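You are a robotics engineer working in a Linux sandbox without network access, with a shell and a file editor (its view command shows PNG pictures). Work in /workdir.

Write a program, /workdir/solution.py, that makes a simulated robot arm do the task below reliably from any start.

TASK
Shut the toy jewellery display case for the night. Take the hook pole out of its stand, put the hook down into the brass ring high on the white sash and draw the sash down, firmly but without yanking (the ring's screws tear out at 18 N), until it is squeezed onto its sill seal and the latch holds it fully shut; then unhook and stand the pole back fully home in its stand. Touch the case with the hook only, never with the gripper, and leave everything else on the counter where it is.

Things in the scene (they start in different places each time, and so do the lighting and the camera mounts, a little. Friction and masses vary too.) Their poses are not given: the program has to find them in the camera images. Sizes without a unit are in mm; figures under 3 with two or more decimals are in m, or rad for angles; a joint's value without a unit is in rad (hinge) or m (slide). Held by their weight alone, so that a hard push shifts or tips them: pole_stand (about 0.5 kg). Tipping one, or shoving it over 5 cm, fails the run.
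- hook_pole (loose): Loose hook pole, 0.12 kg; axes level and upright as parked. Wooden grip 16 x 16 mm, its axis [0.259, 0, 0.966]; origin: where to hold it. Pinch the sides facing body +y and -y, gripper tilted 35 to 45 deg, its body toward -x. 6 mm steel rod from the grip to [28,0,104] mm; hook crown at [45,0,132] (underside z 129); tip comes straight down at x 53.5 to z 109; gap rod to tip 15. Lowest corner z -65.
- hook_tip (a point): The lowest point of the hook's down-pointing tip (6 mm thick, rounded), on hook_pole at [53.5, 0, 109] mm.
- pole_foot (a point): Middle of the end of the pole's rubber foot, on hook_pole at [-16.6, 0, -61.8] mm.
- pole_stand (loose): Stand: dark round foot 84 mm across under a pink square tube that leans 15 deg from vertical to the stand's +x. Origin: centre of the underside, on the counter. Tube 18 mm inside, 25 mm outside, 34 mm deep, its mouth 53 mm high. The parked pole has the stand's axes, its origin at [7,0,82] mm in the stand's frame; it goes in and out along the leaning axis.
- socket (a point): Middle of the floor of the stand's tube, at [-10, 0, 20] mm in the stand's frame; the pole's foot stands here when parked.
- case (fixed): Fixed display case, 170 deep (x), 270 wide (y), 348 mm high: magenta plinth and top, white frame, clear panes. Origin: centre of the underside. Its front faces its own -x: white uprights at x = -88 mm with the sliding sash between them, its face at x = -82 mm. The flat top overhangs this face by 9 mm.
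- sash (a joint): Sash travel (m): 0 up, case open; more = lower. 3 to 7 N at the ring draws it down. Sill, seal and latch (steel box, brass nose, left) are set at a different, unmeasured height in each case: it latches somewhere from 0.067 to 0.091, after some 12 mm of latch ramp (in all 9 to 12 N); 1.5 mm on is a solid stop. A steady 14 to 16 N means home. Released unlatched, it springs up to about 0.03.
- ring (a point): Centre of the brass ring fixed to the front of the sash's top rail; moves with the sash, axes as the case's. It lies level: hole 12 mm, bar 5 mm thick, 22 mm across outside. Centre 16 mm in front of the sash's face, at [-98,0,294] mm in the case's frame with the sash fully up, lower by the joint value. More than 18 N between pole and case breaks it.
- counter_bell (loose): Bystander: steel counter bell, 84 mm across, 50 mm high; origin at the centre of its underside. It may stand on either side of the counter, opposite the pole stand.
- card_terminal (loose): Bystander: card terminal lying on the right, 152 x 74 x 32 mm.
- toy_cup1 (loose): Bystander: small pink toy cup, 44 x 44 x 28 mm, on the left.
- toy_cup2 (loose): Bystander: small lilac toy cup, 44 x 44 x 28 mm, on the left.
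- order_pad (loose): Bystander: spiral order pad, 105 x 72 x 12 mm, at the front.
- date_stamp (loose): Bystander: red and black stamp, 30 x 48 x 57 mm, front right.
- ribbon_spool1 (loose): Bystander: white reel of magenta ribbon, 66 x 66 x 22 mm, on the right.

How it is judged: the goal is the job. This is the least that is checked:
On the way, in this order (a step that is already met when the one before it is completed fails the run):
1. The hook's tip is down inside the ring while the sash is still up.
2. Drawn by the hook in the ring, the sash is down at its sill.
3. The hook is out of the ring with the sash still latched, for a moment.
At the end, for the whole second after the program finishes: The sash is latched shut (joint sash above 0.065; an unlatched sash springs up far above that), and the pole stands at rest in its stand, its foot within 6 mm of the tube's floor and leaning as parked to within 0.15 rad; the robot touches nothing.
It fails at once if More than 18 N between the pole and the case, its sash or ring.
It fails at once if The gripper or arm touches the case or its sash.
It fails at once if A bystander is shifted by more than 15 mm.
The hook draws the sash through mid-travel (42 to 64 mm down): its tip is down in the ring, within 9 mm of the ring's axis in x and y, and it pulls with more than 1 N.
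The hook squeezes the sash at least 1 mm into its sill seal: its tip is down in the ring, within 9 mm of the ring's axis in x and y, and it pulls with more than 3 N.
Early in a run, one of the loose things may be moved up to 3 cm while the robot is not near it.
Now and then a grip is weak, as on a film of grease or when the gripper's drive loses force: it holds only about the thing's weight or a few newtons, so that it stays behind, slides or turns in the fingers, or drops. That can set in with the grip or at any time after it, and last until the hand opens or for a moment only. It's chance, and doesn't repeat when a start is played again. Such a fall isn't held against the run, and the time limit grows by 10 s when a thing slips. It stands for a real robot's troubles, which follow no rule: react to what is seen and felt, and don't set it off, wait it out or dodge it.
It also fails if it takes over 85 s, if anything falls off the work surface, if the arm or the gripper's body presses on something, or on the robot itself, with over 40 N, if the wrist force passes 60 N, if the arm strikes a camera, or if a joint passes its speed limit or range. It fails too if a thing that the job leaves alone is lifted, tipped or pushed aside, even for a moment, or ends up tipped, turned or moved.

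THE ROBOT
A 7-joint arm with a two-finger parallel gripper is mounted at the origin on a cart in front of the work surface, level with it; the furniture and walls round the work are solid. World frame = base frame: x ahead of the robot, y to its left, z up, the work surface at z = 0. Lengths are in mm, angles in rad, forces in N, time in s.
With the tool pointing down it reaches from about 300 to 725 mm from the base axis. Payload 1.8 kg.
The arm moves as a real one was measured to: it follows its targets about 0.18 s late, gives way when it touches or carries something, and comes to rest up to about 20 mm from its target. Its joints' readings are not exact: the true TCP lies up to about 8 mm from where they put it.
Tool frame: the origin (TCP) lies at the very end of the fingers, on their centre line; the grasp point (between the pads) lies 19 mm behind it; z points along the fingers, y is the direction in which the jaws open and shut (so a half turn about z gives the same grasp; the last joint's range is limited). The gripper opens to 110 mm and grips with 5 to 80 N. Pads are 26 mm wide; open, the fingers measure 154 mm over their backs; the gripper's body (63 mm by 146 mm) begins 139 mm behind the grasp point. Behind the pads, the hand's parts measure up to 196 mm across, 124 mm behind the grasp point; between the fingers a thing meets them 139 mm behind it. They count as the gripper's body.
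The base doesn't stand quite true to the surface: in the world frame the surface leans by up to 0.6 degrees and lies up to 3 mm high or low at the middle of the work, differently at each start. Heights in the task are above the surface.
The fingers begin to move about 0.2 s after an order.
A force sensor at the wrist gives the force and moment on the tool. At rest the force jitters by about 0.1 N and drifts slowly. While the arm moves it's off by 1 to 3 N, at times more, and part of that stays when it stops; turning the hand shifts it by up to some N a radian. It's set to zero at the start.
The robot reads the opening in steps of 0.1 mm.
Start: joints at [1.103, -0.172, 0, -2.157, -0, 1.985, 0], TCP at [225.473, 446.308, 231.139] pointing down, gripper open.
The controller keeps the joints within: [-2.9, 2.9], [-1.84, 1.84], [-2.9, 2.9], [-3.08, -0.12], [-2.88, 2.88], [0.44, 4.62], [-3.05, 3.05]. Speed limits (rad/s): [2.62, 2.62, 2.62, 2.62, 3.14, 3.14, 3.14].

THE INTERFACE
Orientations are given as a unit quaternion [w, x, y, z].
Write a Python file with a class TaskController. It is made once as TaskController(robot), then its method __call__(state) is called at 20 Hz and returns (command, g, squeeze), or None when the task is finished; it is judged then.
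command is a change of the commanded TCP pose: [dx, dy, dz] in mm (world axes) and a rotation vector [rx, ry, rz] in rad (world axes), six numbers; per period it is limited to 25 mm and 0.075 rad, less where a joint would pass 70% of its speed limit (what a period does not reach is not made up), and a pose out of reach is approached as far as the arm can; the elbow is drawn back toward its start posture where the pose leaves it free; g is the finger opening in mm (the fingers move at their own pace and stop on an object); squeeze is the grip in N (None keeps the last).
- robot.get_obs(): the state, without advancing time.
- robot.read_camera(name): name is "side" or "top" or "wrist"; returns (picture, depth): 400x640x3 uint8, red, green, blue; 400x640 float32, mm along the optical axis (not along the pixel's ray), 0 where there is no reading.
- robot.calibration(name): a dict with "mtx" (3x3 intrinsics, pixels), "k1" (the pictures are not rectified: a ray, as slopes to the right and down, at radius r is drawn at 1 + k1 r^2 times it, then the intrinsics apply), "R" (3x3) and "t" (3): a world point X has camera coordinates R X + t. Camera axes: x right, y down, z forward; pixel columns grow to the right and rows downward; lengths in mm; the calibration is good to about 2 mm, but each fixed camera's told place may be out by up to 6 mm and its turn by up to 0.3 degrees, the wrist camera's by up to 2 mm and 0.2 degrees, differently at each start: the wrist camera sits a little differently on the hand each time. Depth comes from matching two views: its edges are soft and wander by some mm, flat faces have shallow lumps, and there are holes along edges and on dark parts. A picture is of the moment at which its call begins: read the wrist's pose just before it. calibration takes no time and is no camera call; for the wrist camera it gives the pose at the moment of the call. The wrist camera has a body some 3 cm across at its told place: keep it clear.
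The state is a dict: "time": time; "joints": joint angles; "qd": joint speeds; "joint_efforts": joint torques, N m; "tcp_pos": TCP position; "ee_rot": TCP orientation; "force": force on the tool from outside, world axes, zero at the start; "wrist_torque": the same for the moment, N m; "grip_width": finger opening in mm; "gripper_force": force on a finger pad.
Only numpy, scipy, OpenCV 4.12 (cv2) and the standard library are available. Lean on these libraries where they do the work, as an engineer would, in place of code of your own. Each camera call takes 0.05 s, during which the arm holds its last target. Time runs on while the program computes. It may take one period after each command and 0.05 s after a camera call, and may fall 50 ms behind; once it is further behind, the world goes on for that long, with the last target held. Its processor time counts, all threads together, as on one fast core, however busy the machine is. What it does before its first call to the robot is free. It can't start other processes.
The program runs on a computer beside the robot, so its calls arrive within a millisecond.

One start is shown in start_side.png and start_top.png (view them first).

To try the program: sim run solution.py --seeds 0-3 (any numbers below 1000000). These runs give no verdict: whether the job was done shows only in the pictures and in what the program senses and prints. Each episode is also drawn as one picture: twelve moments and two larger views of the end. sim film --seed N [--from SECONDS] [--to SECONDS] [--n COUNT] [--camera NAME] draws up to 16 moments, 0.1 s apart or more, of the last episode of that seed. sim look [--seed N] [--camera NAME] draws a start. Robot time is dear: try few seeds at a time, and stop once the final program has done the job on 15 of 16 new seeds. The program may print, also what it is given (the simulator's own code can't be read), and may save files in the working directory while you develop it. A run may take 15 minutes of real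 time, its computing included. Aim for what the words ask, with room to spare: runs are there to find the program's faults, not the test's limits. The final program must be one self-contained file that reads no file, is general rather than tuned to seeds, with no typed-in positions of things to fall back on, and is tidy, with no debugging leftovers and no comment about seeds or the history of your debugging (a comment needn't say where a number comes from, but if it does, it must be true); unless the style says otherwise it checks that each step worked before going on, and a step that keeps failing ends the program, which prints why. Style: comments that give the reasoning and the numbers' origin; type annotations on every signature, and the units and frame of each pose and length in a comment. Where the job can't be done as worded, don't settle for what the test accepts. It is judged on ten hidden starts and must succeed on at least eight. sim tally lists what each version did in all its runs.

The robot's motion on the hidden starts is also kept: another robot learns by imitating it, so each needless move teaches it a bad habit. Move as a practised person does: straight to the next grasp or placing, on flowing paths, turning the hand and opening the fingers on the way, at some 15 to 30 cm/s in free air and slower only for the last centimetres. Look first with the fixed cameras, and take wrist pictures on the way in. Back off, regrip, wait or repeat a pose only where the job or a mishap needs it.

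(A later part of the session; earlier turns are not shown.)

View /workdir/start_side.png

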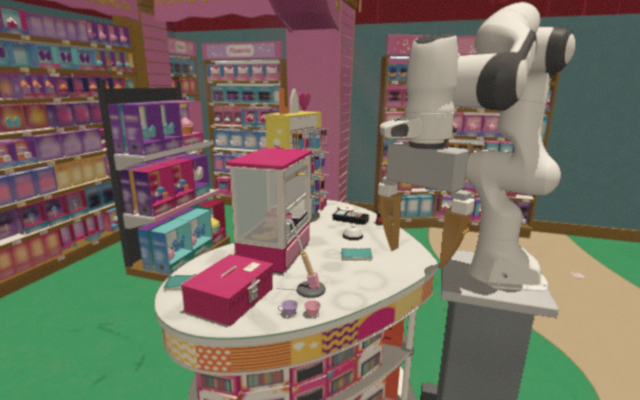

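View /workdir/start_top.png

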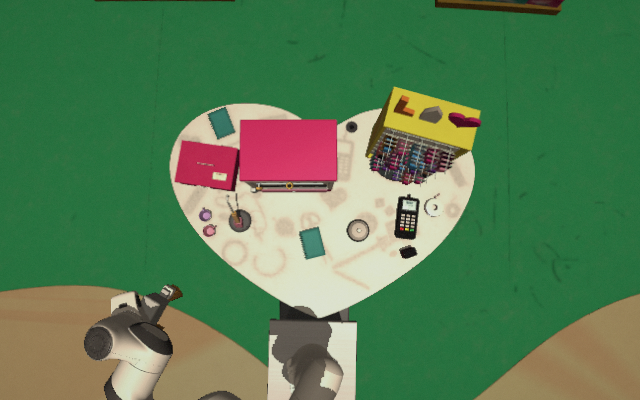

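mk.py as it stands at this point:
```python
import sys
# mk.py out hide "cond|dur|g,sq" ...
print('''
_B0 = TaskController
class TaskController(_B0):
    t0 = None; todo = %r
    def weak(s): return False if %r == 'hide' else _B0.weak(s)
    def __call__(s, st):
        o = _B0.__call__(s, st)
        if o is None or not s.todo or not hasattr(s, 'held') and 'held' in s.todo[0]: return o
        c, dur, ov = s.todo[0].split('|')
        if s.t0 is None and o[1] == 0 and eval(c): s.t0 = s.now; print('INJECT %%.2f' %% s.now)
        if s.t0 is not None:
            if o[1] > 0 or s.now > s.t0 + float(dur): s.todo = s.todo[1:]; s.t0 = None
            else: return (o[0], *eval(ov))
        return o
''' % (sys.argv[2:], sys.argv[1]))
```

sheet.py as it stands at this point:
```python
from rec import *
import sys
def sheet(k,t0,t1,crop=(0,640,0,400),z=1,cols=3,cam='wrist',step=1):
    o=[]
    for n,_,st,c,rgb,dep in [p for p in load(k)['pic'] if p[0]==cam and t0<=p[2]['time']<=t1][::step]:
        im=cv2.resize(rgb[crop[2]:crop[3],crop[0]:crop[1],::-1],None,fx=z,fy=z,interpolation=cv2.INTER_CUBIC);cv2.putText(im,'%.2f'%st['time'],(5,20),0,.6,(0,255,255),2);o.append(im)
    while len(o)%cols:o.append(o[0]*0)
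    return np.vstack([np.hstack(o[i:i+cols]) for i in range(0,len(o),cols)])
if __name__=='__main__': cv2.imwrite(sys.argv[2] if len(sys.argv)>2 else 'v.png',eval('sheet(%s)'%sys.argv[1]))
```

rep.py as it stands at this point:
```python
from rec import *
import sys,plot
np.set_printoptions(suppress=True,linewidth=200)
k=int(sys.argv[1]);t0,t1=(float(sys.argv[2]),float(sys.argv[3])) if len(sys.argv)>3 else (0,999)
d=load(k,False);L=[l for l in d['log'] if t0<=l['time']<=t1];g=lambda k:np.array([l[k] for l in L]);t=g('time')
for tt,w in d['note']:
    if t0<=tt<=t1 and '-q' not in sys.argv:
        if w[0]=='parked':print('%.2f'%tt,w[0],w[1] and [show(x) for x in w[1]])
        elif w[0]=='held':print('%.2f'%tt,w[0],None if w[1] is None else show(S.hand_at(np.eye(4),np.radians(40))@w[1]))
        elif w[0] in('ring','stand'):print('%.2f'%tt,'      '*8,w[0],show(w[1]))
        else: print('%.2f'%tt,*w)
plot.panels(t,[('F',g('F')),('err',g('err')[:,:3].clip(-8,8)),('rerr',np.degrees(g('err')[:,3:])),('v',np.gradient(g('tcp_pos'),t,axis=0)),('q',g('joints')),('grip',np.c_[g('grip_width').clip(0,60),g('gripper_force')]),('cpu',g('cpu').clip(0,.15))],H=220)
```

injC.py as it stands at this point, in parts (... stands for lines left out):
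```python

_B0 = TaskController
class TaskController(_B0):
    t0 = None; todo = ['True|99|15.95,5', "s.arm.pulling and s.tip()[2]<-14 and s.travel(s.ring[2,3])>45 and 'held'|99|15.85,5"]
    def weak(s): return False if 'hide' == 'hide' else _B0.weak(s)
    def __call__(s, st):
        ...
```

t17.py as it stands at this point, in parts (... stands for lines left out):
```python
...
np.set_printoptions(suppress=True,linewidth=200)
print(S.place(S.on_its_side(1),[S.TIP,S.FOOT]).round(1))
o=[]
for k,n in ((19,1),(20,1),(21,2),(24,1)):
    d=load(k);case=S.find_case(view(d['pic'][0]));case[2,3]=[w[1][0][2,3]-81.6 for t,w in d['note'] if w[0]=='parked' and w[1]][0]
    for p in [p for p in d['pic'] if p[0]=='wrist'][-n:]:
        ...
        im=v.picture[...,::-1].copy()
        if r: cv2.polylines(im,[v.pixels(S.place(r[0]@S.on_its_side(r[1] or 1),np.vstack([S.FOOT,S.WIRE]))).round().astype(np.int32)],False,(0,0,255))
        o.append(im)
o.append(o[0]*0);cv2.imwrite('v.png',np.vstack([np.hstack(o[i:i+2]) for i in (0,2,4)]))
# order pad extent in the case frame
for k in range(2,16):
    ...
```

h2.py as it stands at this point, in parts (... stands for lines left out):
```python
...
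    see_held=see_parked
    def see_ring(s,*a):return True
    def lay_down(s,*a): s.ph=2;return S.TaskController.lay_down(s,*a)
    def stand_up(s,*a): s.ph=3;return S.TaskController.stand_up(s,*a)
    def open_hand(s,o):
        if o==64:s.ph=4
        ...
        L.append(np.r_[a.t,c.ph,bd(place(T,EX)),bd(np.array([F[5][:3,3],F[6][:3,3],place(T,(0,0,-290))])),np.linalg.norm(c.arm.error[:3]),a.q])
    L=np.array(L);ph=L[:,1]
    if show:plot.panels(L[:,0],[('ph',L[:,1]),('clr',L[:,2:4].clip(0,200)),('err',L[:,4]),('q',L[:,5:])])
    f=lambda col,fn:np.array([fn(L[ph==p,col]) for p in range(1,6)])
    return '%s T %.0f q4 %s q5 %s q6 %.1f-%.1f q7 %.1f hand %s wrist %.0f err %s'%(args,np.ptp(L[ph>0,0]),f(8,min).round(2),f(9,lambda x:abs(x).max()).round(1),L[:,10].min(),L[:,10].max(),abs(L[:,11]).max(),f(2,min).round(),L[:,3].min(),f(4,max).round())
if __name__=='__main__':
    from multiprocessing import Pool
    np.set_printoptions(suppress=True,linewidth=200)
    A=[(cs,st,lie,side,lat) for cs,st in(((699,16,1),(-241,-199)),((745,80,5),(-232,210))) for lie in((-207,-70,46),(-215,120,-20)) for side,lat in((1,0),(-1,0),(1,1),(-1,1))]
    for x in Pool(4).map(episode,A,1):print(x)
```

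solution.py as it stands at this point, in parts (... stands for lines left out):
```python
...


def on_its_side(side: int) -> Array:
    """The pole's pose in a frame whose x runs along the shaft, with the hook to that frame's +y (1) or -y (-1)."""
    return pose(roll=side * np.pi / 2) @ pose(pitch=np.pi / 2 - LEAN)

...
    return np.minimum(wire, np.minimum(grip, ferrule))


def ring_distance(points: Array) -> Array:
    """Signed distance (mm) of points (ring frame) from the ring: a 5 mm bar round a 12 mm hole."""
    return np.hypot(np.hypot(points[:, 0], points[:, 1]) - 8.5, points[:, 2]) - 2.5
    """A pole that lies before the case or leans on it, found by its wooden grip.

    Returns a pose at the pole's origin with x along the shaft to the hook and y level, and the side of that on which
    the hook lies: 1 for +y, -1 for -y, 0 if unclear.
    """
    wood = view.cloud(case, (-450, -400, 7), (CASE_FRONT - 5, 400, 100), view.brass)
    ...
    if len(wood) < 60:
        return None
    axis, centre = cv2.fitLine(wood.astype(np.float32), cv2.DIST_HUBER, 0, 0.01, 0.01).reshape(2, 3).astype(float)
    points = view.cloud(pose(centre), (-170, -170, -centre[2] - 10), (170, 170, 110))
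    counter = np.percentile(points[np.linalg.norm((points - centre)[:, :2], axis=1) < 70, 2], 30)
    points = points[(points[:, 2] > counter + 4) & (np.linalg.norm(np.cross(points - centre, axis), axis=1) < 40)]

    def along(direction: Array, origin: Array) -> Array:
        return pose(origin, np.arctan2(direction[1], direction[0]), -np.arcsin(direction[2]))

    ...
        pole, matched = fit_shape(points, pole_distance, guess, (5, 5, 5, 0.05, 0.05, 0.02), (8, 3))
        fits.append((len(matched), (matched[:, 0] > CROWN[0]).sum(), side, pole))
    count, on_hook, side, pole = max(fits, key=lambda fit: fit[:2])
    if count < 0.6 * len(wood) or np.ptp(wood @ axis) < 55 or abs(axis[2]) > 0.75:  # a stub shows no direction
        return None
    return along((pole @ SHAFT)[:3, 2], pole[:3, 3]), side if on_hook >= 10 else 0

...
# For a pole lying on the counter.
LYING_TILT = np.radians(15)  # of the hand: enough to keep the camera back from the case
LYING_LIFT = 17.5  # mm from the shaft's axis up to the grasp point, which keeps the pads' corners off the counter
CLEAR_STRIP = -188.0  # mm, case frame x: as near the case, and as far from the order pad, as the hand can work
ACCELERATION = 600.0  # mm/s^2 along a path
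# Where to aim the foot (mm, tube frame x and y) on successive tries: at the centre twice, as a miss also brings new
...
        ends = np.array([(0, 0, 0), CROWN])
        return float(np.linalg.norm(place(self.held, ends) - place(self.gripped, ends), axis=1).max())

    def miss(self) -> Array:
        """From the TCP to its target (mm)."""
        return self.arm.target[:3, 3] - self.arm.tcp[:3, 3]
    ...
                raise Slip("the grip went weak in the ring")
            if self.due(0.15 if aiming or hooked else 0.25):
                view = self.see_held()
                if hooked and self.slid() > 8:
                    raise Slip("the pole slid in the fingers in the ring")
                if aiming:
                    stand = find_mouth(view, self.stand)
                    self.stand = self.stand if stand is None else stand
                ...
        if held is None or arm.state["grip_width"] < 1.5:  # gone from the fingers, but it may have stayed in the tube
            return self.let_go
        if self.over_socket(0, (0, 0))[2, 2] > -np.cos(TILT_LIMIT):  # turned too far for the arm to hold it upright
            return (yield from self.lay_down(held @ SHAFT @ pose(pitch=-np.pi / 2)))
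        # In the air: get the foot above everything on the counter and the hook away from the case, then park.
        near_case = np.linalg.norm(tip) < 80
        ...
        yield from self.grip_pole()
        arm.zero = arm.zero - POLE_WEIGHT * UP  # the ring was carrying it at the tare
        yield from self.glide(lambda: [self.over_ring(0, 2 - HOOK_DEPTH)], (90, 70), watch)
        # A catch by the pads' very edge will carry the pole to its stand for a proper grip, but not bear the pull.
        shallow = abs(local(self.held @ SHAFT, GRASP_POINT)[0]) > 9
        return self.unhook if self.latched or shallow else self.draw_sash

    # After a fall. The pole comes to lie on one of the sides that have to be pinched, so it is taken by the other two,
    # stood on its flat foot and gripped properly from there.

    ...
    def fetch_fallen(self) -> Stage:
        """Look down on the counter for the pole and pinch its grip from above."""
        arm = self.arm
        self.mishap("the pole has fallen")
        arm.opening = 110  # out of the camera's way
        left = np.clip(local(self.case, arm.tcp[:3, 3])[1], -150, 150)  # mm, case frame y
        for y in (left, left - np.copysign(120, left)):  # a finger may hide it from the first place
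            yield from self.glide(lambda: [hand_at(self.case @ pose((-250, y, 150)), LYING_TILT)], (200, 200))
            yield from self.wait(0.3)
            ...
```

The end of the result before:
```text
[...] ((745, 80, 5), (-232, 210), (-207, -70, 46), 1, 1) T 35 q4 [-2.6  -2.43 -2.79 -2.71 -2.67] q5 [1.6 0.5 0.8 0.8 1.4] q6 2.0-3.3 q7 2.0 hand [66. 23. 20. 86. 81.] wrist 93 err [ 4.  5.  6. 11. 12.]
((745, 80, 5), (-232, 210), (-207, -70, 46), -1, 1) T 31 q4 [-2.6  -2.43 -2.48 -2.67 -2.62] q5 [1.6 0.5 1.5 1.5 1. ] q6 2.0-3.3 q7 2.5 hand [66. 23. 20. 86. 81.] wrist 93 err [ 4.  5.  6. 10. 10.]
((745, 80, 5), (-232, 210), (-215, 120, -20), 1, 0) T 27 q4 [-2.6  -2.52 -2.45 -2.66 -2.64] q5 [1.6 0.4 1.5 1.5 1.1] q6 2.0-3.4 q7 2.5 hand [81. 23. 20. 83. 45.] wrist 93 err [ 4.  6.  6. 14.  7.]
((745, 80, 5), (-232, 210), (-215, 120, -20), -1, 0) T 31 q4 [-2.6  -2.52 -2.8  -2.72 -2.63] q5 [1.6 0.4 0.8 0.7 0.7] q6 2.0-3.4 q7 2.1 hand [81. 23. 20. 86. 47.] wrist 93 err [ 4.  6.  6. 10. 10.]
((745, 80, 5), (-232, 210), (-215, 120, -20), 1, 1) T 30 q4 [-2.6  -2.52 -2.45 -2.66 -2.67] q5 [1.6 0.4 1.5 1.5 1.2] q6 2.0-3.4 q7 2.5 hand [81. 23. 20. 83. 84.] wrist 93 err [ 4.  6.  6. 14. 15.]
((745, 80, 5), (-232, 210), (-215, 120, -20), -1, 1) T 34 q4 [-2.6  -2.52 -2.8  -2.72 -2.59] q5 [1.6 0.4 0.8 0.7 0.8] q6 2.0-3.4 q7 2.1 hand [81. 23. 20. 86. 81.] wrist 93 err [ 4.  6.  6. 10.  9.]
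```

```bash
cd /workdir && python mk.py hide "True|99|15.95,5" > injC.py
python mk.py show "s.latched and s.tip()[2]>35 and 'held'|99|15.97,5" > injD.py
cat solution.py injC.py devtail.py > devA.py; cat solution.py injD.py devtail.py > devB.py
(sim run devA.py --seeds 10 > A.txt 2>&1 &  sleep 2; sim run devB.py --seeds 5 > B.txt 2>&1; wait); cat A.txt B.txt | sed 's/tip \[.*\] F/F/'
```

```text
seed 10: ran (22.3 s, 0.25 s of it while the program computed)
  peaks (forces smoothed over 0.04 s; joint_speed as a share of its limit): {'wrist_N': 13.07, 'joint_speed': 0.63}
  printed:
    /workdir/data/r_1799221453266_3354.pkl
    INJECT 5.00
       5.50 grasped F [ 0.5 -0.4 -0.8] grasp@ [ 0.4 -2.7 -0.4] tcp/case [-204.5 -245.6   66.5]
    5.9 s: the pole slid in the fingers
       5.90 recover F [ 0.4 -0.5 -1.5] grasp@ [ 0.1 -1.7 -0. ] tcp/case [-204.2 -245.6   71.7]
       6.15 stopped F [ 0.2 -0.9 -0.8] grasp@ [ 0.2 -1.7 -0.1] tcp/case [-203.5 -245.5   73.5]
       6.15 open F [ 0.2 -0.9 -0.8] grasp@ [ 0.2 -1.7 -0.1] tcp/case [-203.5 -245.5   73.5]
       7.00 close F [0.  0.3 0.6] grasp@ [ 0.2 -1.7 -0.1] tcp/case [-204.9 -244.8   66.7]
       7.40 grasped F [ 0.4  1.4 -0.6] grasp@ [ 0.3 -1.8 -0.5] tcp/case [-205.  -244.3   66. ]
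       10.30 over ring F [0. 0. 0.] grasp@ [ 0.3 -1.9 -0.4] tcp/case [-134.7  -20.8  180.7]
    14.3 s: the sash is home, 75 mm down, under 14.1 N
       14.65 home F [-0.5  0.1  8.5] grasp@ [ 0.4 -1.6 -0.4] tcp/case [-130.   -16.9   77.1]
       14.65 lower F [-0.5  0.1  8.5] grasp@ [ 0.4 -1.6 -0.4] tcp/case [-130.   -16.9   77.1]
       19.75 stopped F [-2.1  1.2  4.2] grasp@ [ 0.3 -1.8 -0.4] tcp/case [-207.9 -246.7   66.3]
       19.75 open F [-2.1  1.2  4.2] grasp@ [ 0.3 -1.8 -0.4] tcp/case [-207.9 -246.7   66.3]
    21.0 s: done: the sash is latched and the pole is in its stand, 0.1 mm from fully home
seed 10 drawn, picture: /workdir/pics/film_31_10.png
1 run
seed 5: ran (19.42 s, 0.42 s of it while the program computed)
  peaks (forces smoothed over 0.04 s; joint_speed as a share of its limit): {'wrist_N': 12.4, 'joint_speed': 0.54}
  printed:
    /workdir/data/r_1799221455894_3366.pkl
       3.53 grasped F [-0.2  0.3 -1.3] grasp@ [ 1.6  0.  -1.7] tcp/case [-260.   213.    64.3]
       6.33 over ring F [0. 0. 0.] grasp@ [ 1.7  0.2 -1.8] tcp/case [-137.5    8.1  166.3]
    11.1 s: the sash is home, 84 mm down, under 14.0 N
       11.38 home F [-0.3 -0.1 10.6] grasp@ [ 1.7  0.4 -1.9] tcp/case [-135.     6.6   67. ]
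       11.38 lower F [-0.3 -0.1 10.6] grasp@ [ 1.7  0.4 -1.9] tcp/case [-135.     6.6   67. ]
    INJECT 12.53
    13.8 s: the pole is not where it was held
       13.83 recover F [ 0.5 -0.9  2.9] grasp@ [-93.9   0.7 -24. ] tcp/case [-301.3  201.1  136.4]
       14.08 stopped F [-3.6  1.5  0.9] grasp@ [-93.9   0.7 -24. ] tcp/case [-355.6  211.4  142.5]
       14.08 open F [-3.6  1.5  0.9] grasp@ [-93.9   0.7 -24. ] tcp/case [-355.6  211.4  142.5]
       15.48 fetch F [-0.4  0.6  1.9] grasp@ [-93.9   0.7 -24. ] tcp/case [-329.3  199.9  173.6]
    15.5 s: the pole has fallen
       16.73 fallen None 
       18.02 fallen None 
    18.0 s: giving up: the wrist camera does not find the fallen pole
seed 5 drawn, picture: /workdir/pics/film_32_5.png
1 run
```

```bash
cd /workdir && OMP_NUM_THREADS=1 python sheet.py "-1,12.4,19,cols=3" v2.png; OMP_NUM_THREADS=1 python rep.py -1 12 15 | grep held;  OMP_NUM_THREADS=1 python rep.py -2 5 8 | grep held
```

View /workdir/v2.png

```text
12.03 held [-1.3 -0.5  2.2  0.  -0.3 -0.2]
12.33 held [-1.1 -0.4  2.   0.  -0.4 -0.1]
12.63 held [-1.3 -0.4  2.1  0.   0.1 -0.2]
12.93 held [-1.3 -0.6  1.   0.   0.5 -0.1]
13.23 held [ 88.9  -0.7 -38.6  -0.   22.8   0. ]
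13.53 held None
13.83 held None
14.08 held None
5.50 held [-0.3  2.7  0.4  0.   0.4 -0.9]
5.70 held [ 0.   1.7  0.1  0.   0.1 -0.6]
5.90 held [-0.1  1.7  0.1  0.  -0.8 -0.6]
6.15 held [-0.2  1.7  0.2  0.  -0.3 -0.6]
7.40 held [-0.2  1.8  0.6  0.   0.3 -0.4]
7.60 held [-0.3  1.6  0.4  0.   0.3 -0.5]
7.80 held [-0.4  1.7  0.5  0.   0.4 -0.6]
8.00 held [-0.1  1.8  0.4  0.   0.3 -0.6]
```

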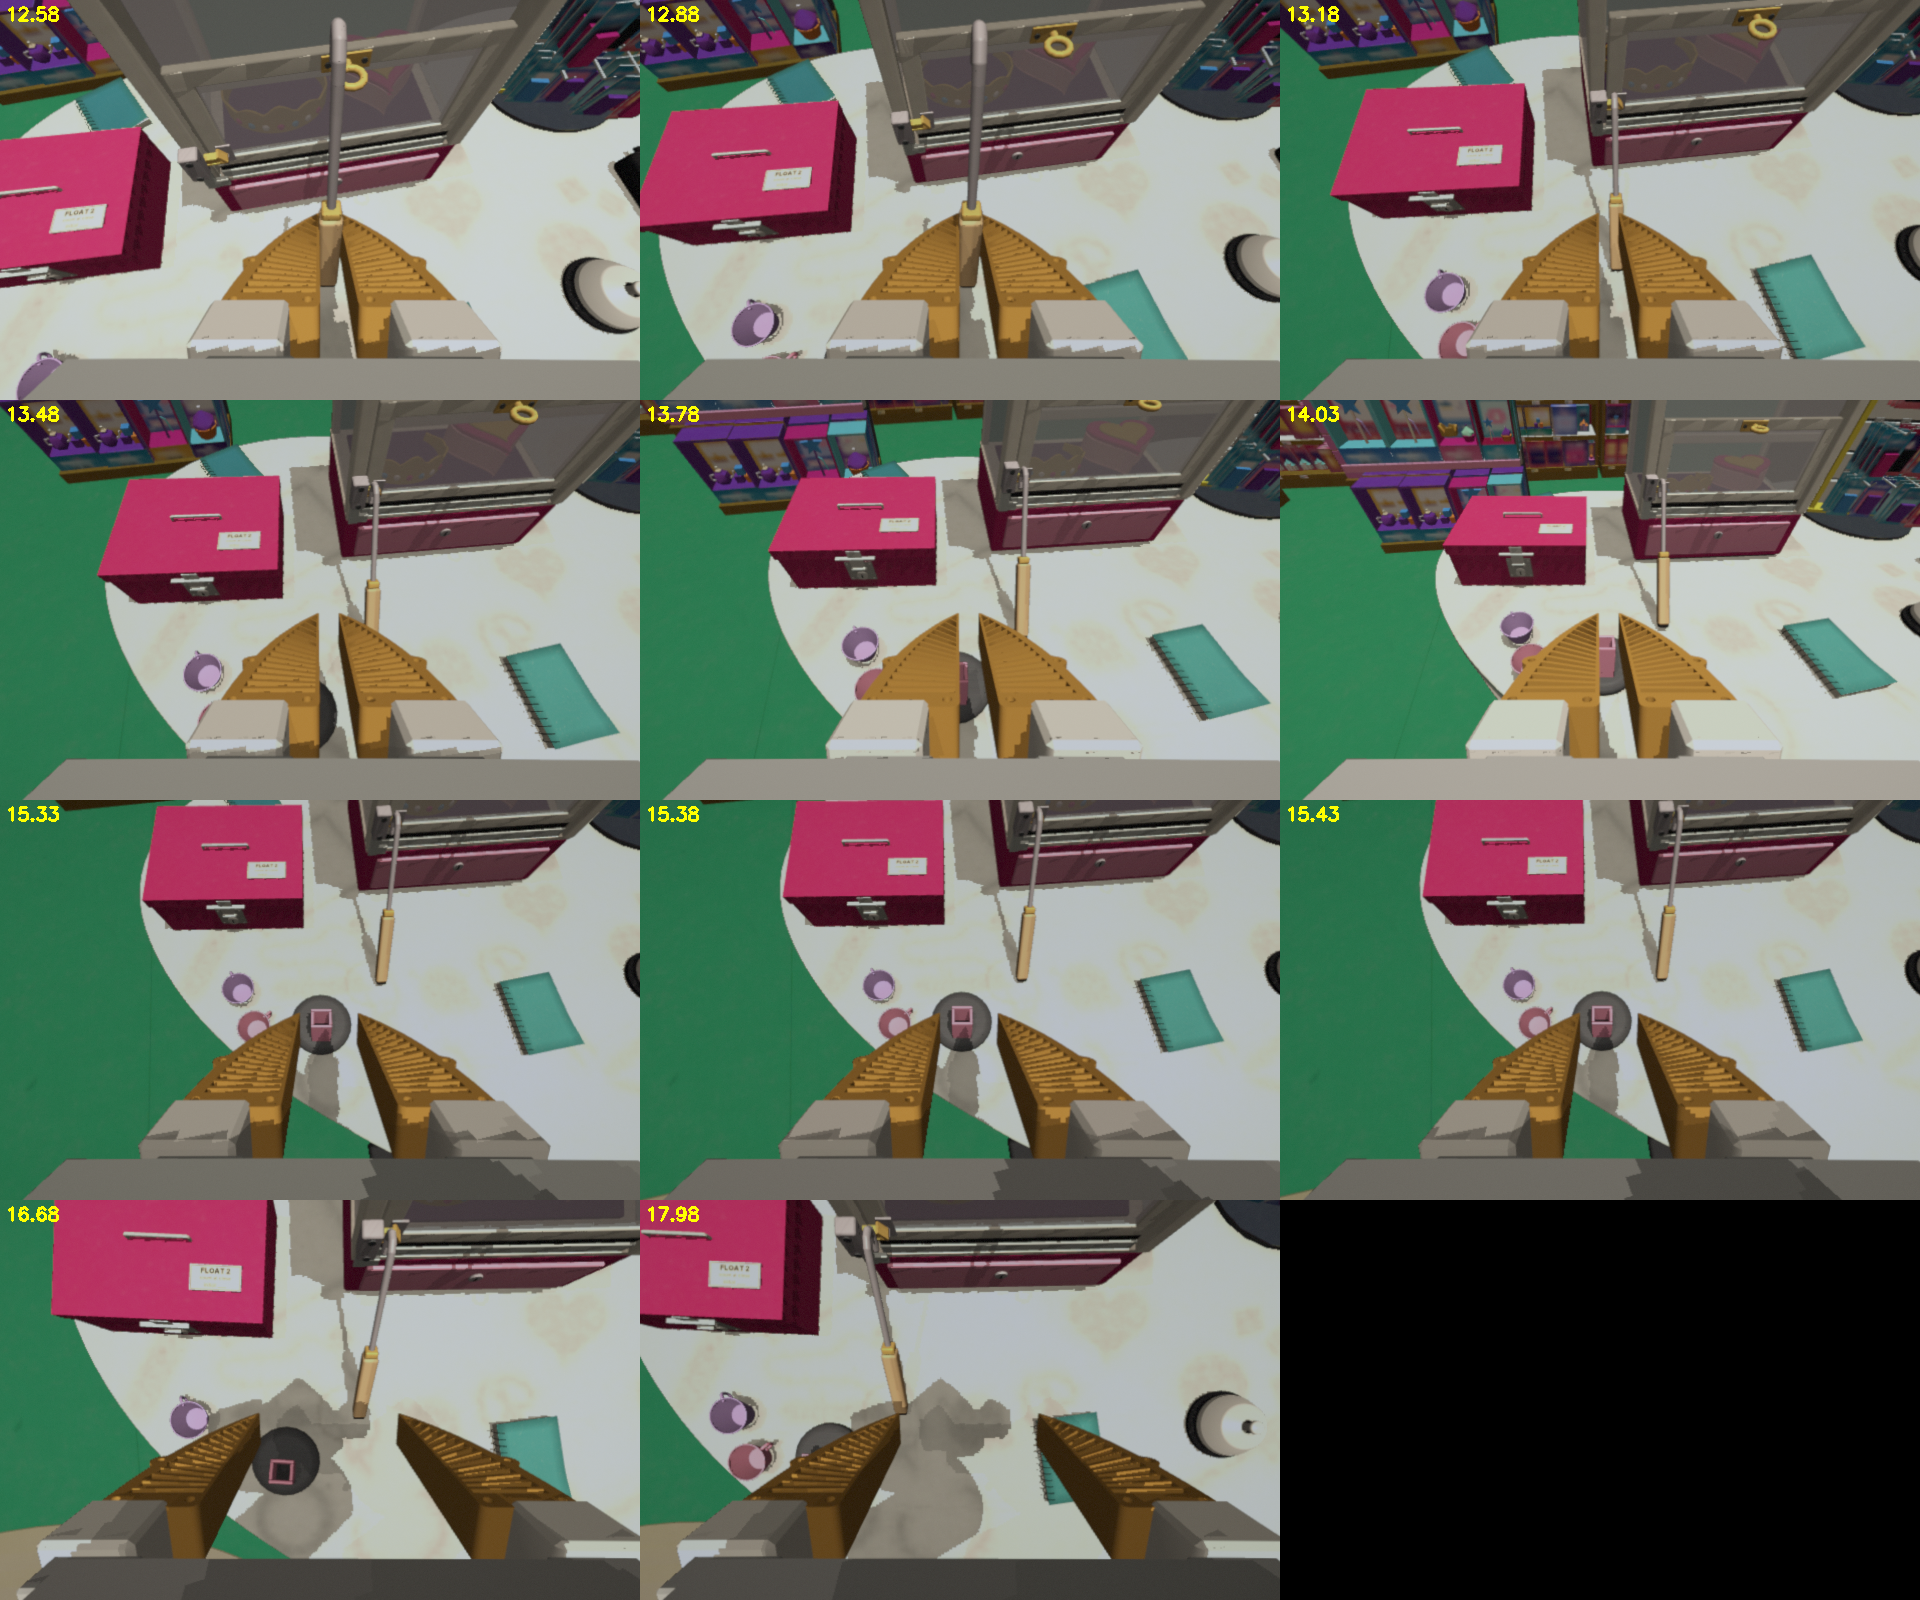

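```bash
cd /workdir && python - <<'EOF'
s=open('solution.py').read()
def rep(a,b):
    global s
    assert s.count(a)==1,a
    s=s.replace(a,b)
rep('''with the hook to that frame's +y (1) or -y (-1)."""''','''with the hook to +y (side 1), -y (-1) or -z (0)."""''')
rep("the hook lies: 1 for +y, -1 for -y, 0 if unclear.","the hook lies: 1 for +y, -1 for -y, 0 for neither, as when it points down.")
rep("(170, 170, 110))","(170, 170, 170))")
rep("""    points = points[(points[:, 2] > counter + 4) & (np.linalg.norm(np.cross(points - centre, axis), axis=1) < 40)]
""","""    points = points[(points[:, 2] > counter + 4) & (np.linalg.norm(np.cross(points - centre, axis), axis=1) < 40)]
    points = points[case_distance(local(case, points)) > 0]
""")
rep("""    if count < 0.6 * len(wood) or np.ptp(wood @ axis) < 55 or abs(axis[2]) > 0.75:  # a stub shows no direction
""","""    if count < 0.6 * len(wood) or np.ptp(wood @ axis) < 55 or abs(axis[2]) > 0.97:  # no direction to be had
""")
rep('''def ring_distance(''','''def case_distance(points: Array) -> Array:
    """Signed distance (mm) of points (case frame) from the space under the case's roof."""
    return box_distance(points, (0, 0, 0), (ROOF[0] / 2, ROOF[1] / 2, CASE_HEIGHT))


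def ring_distance(''')
rep('''                if hooked and self.slid() > 8:
                    raise Slip("the pole slid in the fingers in the ring")
''','''                if self.slid() > (8 if hooked else 15):
                    raise Slip("the pole slid in the fingers on the way back")
''')
rep('''        # A catch by the pads' very edge will carry the pole to its stand for a proper grip, but not bear the pull.
        shallow = abs(local(self.held @ SHAFT, GRASP_POINT)[0]) > 9
        return self.unhook if self.latched or shallow else self.draw_sash
''','''        return self.unhook if self.latched or self.shallow() else self.draw_sash
''')
rep('''    def miss(self)''','''    def shallow(self) -> bool:
        """Whether only the pads' edge has the grip: enough to carry the pole to its stand, but not for the pull."""
        return abs(local(self.held @ SHAFT, GRASP_POINT)[0]) > 9

    def miss(self)''')
rep("self.lay_down(held @ SHAFT @ pose(pitch=-np.pi / 2))","self.lay_down(held @ np.linalg.inv(on_its_side(0)), 0)")
i=s.index("    # After a fall.")
s=s[:i]+'''    # After a fall. A pole that leans on something, hook down, can be gripped as it is. One that lies flat rests on a
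    # side that has to be pinched, so it is taken by the other two, stood on its flat foot and gripped from there.

    def come_down(self, lead: list[Array], goal: Array) -> Motion:
        """Go by the lead's corners to 15 mm above the goal (TCP poses), then down to it unless something is touched."""
        arm = self.arm

        def touched() -> bool:
            return arm.force[2] > 2.5

        if case_distance(local(self.case, place(goal, HAND_EXTREMES))).min() < 10:
            raise Failure("the fallen pole lies too close to the case for the gripper")
        yield from self.glide(lambda: lead + [shifted(goal, 15 * UP)], [150] * (len(lead) + 1) + [60])
        yield from self.wait(0.4)  # turning the hand has shifted the force reading
        arm.tare()
        yield from self.glide(lambda: [goal], (25, 25), touched)
        yield from self.wait(0.4, touched)
        arm.halt()

    def fetch_fallen(self) -> Stage:
        """Look down on the counter for the pole and pinch its grip from above."""
        arm = self.arm
        self.mishap("the pole has fallen")
        arm.opening = 110  # out of the camera's way
        left = np.clip(local(self.case, arm.tcp[:3, 3])[1], -150, 150)  # mm, case frame y
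        for y in (left, left - np.copysign(120, left)):  # a finger may hide it from the first place
            yield from self.glide(lambda: [hand_at(self.case @ pose((-240, y, 160)), LYING_TILT)], (200, 200))
            yield from self.wait(0.3)
            found = find_fallen(self.look(self.wrist), self.case)
            if found:
                break
        else:
            raise Failure("the wrist camera does not find the fallen pole")
        lying, side = found
        arm.opening = 36
        pitch = np.arccos(lying[2, 0]) - LEAN  # of the pole, from upright
        tilt = max(GRASP_TILT - pitch, LYING_TILT)
        if not side and tilt + pitch < np.radians(45):  # the top of the task's range
            hand = hand_at(lying, tilt)
            yield from self.come_down([shifted(hand, 70 * UP)], hand)
            self.pole = lying @ on_its_side(0)
            return self.carry_on
        hand = hand_at(lying @ pose((0, 0, LYING_LIFT)), tilt)
        yield from self.come_down([shifted(hand, 70 * UP)], hand)
        yield from self.pinch(SQUEEZE / 2)
        return (yield from self.lay_down(np.linalg.inv(hand) @ lying, side))

    def lay_down(self, in_hand: Array, side: int) -> Stage:
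        """Lay the pole along the case's front, where the hand has room to lean over its hook.

        in_hand and side are as find_fallen tells them, but in the tool frame.
        """
        arm = self.arm
        lying = arm.target @ in_hand
        way = np.copysign(1, lying[:3, 0] @ self.case[:3, 1])  # the shorter turn
        height = 8 if side else 26  # mm of the shaft's axis: the pole rests on the grip's side or on the hook
        laid = self.case @ pose((CLEAR_STRIP, -38 * way, height), way * np.pi / 2)  # centred on the case
        hand = laid @ np.linalg.inv(in_hand)
        # Up above the bystanders and back from the case before the pole is swung round.
        back, rise = -pose(yaw=heading(lying))[:3, 0], max(laid[2, 3] + 80 - lying[2, 3], 25) * UP
        clear = shifted(arm.target, rise + 50 * back)
        turned = shifted(hand, place(clear, in_hand[:3, 3]) - laid[:3, 3])
        lead = [shifted(arm.target, 0.4 * rise + 20 * back), clear, turned, shifted(hand, 70 * UP)]
        yield from self.come_down(lead, shifted(hand, -6 * UP))
        yield from self.open_hand(36)
        yield from self.wait(0.4)  # for the pole to settle
        found = find_fallen(self.look(self.wrist), self.case)
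        if not found or np.linalg.norm(minus(found[0], laid) * [1, 1, 1, 100, 100, 100]) > 50:
            return self.fetch_fallen
        lying, side = found
        hand = hand_at(lying @ pose((0, 0, LYING_LIFT if side else 11)), OVER_HOOK)  # a hook props the grip up 6 mm
        yield from self.come_down([], hand)
        self.pole = lying @ on_its_side(side)
        return (yield from self.stand_up(hand, side)) if side else self.carry_on

    def stand_up(self, hand: Array, side: int) -> Stage:
        """Pinch the lying pole at a TCP pose, stand it on its foot, and walk the hand round to the proper sides."""
        arm = self.arm
        yield from self.pinch(SQUEEZE / 2)
        lying, in_hand = self.pole, np.linalg.inv(hand) @ self.pole
        # The two grips are a quarter turn apart, so each is made 45 deg off square to the case.
        standing = pose(lying[:3, 3] - 8 * UP, heading(self.case) + side * np.pi / 4, -LEAN) @ pose(-FOOT)
        upright = standing @ np.linalg.inv(in_hand)
        half_up = hand_at(pose(lying[:3, 3], heading(hand)), OVER_HOOK + 1, up=100)  # most of the tip before the turn
        lead = [shifted(hand, 50 * UP), half_up, shifted(upright, 45 * UP)]
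        yield from self.come_down(lead, shifted(upright, -8 * UP))
        self.pole = arm.tcp @ in_hand
        yield from self.open_hand(64)

        def watch() -> None:
            pole = find_free(self.look(self.wrist), self.pole, self.case) if self.due() else None
            if pole is not None:
                self.pole, self.seen_pole = pole, self.now

        # Half-way round the hand faces straight out from the base, where it must tilt less to spare the elbow.
        half_round = hand_at(pose(self.pole[:3, 3], heading(self.case)), np.radians(5), 10, 10)
        yield from self.glide(lambda: [half_round, hand_at(self.pole, GRASP_TILT + LEAN)], (150, 150, 100), watch)
        return self.carry_on if self.now - self.seen_pole < 1 else self.fetch_fallen

    def carry_on(self) -> Stage:
        """Grip the pole that is between the fingers, bring it upright clear of the counter and go on with the job."""
        yield from self.line_up()
        yield from self.grip_pole()
        upright = pose(self.pole[:3, 3], heading(self.pole)) @ pose((-20, 0, 90)) @ np.linalg.inv(self.held)
        lead = [shifted(self.arm.target, 40 * UP), upright]
        if self.latched or self.shallow():
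            return (yield from self.park_pole(lead, (80, 150, 200)))
        return (yield from self.hook_ring(lambda: lead + [self.over_ring(60, 42)], (80, 150, 200, 180)))
'''
rep('''        self.mishap("the pole has fallen")
''','''        self.mishap("the pole has fallen")
        if not self.latched:  # a free sash is 0 to 30 mm down, which is near enough to find its ring again
            self.ring[2, 3] += self.travel(self.ring[2, 3]) - 20
''')
rep('''CLEAR_STRIP =''','''OVER_HOOK = np.radians(-40)  # the hand's tilt, over the hook, that leaves it at 50 deg once the pole stands
# The camera's front, the corners of the gripper's body and the fingertips' backs (mm, tool frame).
HAND_EXTREMES = [(98, -8, -222), *product((-32, 32), (-73, 73), (-158,)), *product((-13, 13), (-25, 25), (0,))]
CLEAR_STRIP =''')
open('solution.py','w').write(s)
EOF
awk 'length>120{print FILENAME": "FNR": "length}' solution.py
sed -i 's/for k,n in ((19,1),(20,1),(21,2),(24,1))/for k,n in ((20,1),(21,1),(24,1),(-1,3))/; s/r\[1\] or 1/r[1]/; s/^o.append(o\[0\]\*0);//; /^# order pad/,$d' t17.py; OMP_NUM_THREADS=1 python t17.py
sed -i 's/((1,0),(-1,0),(1,1),(-1,1))/((1,0),(-1,1),(0,0))/; s/    def stand_up(s,\*a)/    def stand_up(s,*a)/; s/f=lambda col,fn:np.array(\[fn(L\[ph==p,col\]) for p in range(1,6)\])/f=lambda col,fn:np.array([fn(L[ph==p,col]) for p in range(1,6) if (ph==p).any()])/' h2.py; OMP_NUM_THREADS=1 python h2.py
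```

View /workdir/v.png

```text
[[119.1  23.5  -0. ]
 [-64.   -0.    0. ]]
20 None 0.096
21 (array([-149.8,  -23.3,   39.3,  -32.5,  -37.8,    0. ]), 0) 0.12
24 None 0.1
-1 (array([-183. ,  122.5,   53.1,   -1. ,  -49.9,    0. ]), 1) 0.111
-1 (array([-183. ,  119.4,   51. ,   -0.4,  -50.2,   -0. ]), 1) 0.125
-1 (array([-184.9,  119.6,   49.8,   -2.7,  -50.1,   -0. ]), 1) 0.118
((699, 16, 1), (-241, -199), (-207, -70, 46), 1, 0) T 34 q4 [-2.89 -2.57 -2.72 -2.83] q5 [0.6 0.8 1.7 1.7] q6 2.0-3.3 q7 3.2 hand [66. 22. 21. 86.] wrist 95 err [5. 6. 5. 9.]
((699, 16, 1), (-241, -199), (-207, -70, 46), -1, 1) T 31 q4 [-2.89 -2.57 -2.6  -2.68] q5 [0.6 0.8 1.5 2.2] q6 2.0-3.5 q7 3.5 hand [66. 22.  9. 82.] wrist 74 err [5. 6. 5. 8.]
((699, 16, 1), (-241, -199), (-207, -70, 46), 0, 0) T 15 q4 [-2.89 -2.57] q5 [0.6 0.8] q6 2.0-3.3 q7 2.0 hand [66. 22.] wrist 95 err [5. 6.]
((699, 16, 1), (-241, -199), (-215, 120, -20), 1, 0) T 33 q4 [-2.89 -2.68 -2.59 -2.68] q5 [0.6 0.8 1.5 2.2] q6 2.0-3.4 q7 3.5 hand [80. 22.  9. 83.] wrist 74 err [5. 6. 5. 8.]
((699, 16, 1), (-241, -199), (-215, 120, -20), -1, 1) T 36 q4 [-2.89 -2.68 -2.72 -2.83] q5 [0.6 0.8 1.7 1.8] q6 2.0-3.3 q7 3.2 hand [80. 22. 21. 87.] wrist 95 err [ 5.  6.  5. 10.]
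((699, 16, 1), (-241, -199), (-215, 120, -20), 0, 0) T 16 q4 [-2.89 -2.67] q5 [0.6 0.8] q6 2.0-3.3 q7 2.1 hand [80. 22.] wrist 95 err [5. 6.]
((745, 80, 5), (-232, 210), (-207, -70, 46), 1, 0) T 28 q4 [-2.58 -2.43 -2.53 -2.67] q5 [1.6 0.8 1.6 1.7] q6 1.9-3.2 q7 2.5 hand [ 66.  22. -43.  86.] wrist 33 err [4. 5. 3. 7.]
((745, 80, 5), (-232, 210), (-207, -70, 46), -1, 1) T 32 q4 [-2.58 -2.43 -2.75 -2.7 ] q5 [1.6 0.8 0.7 1.1] q6 1.9-3.3 q7 2.0 hand [ 66.  22. -43.  84.] wrist 33 err [4. 5. 5. 9.]
((745, 80, 5), (-232, 210), (-207, -70, 46), 0, 0) T 16 q4 [-2.58 -2.42] q5 [1.6 0.8] q6 2.0-3.0 q7 2.0 hand [66. 22.] wrist 95 err [4. 6.]
((745, 80, 5), (-232, 210), (-215, 120, -20), 1, 0) T 31 q4 [-2.58 -2.52 -2.44 -2.65] q5 [1.6 0.8 1.5 1.5] q6 2.0-3.4 q7 3.5 hand [81. 22.  9. 83.] wrist 74 err [ 4.  6.  5. 10.]
((745, 80, 5), (-232, 210), (-215, 120, -20), -1, 1) T 34 q4 [-2.58 -2.52 -2.57 -2.66] q5 [1.6 0.8 1.7 1.7] q6 2.0-3.2 q7 3.2 hand [81. 22. 21. 86.] wrist 95 err [4. 6. 5. 7.]
((745, 80, 5), (-232, 210), (-215, 120, -20), 0, 0) T 15 q4 [-2.58 -2.51] q5 [1.6 0.8] q6 2.0-3.0 q7 2.1 hand [81. 22.] wrist 95 err [4. 6.]
```

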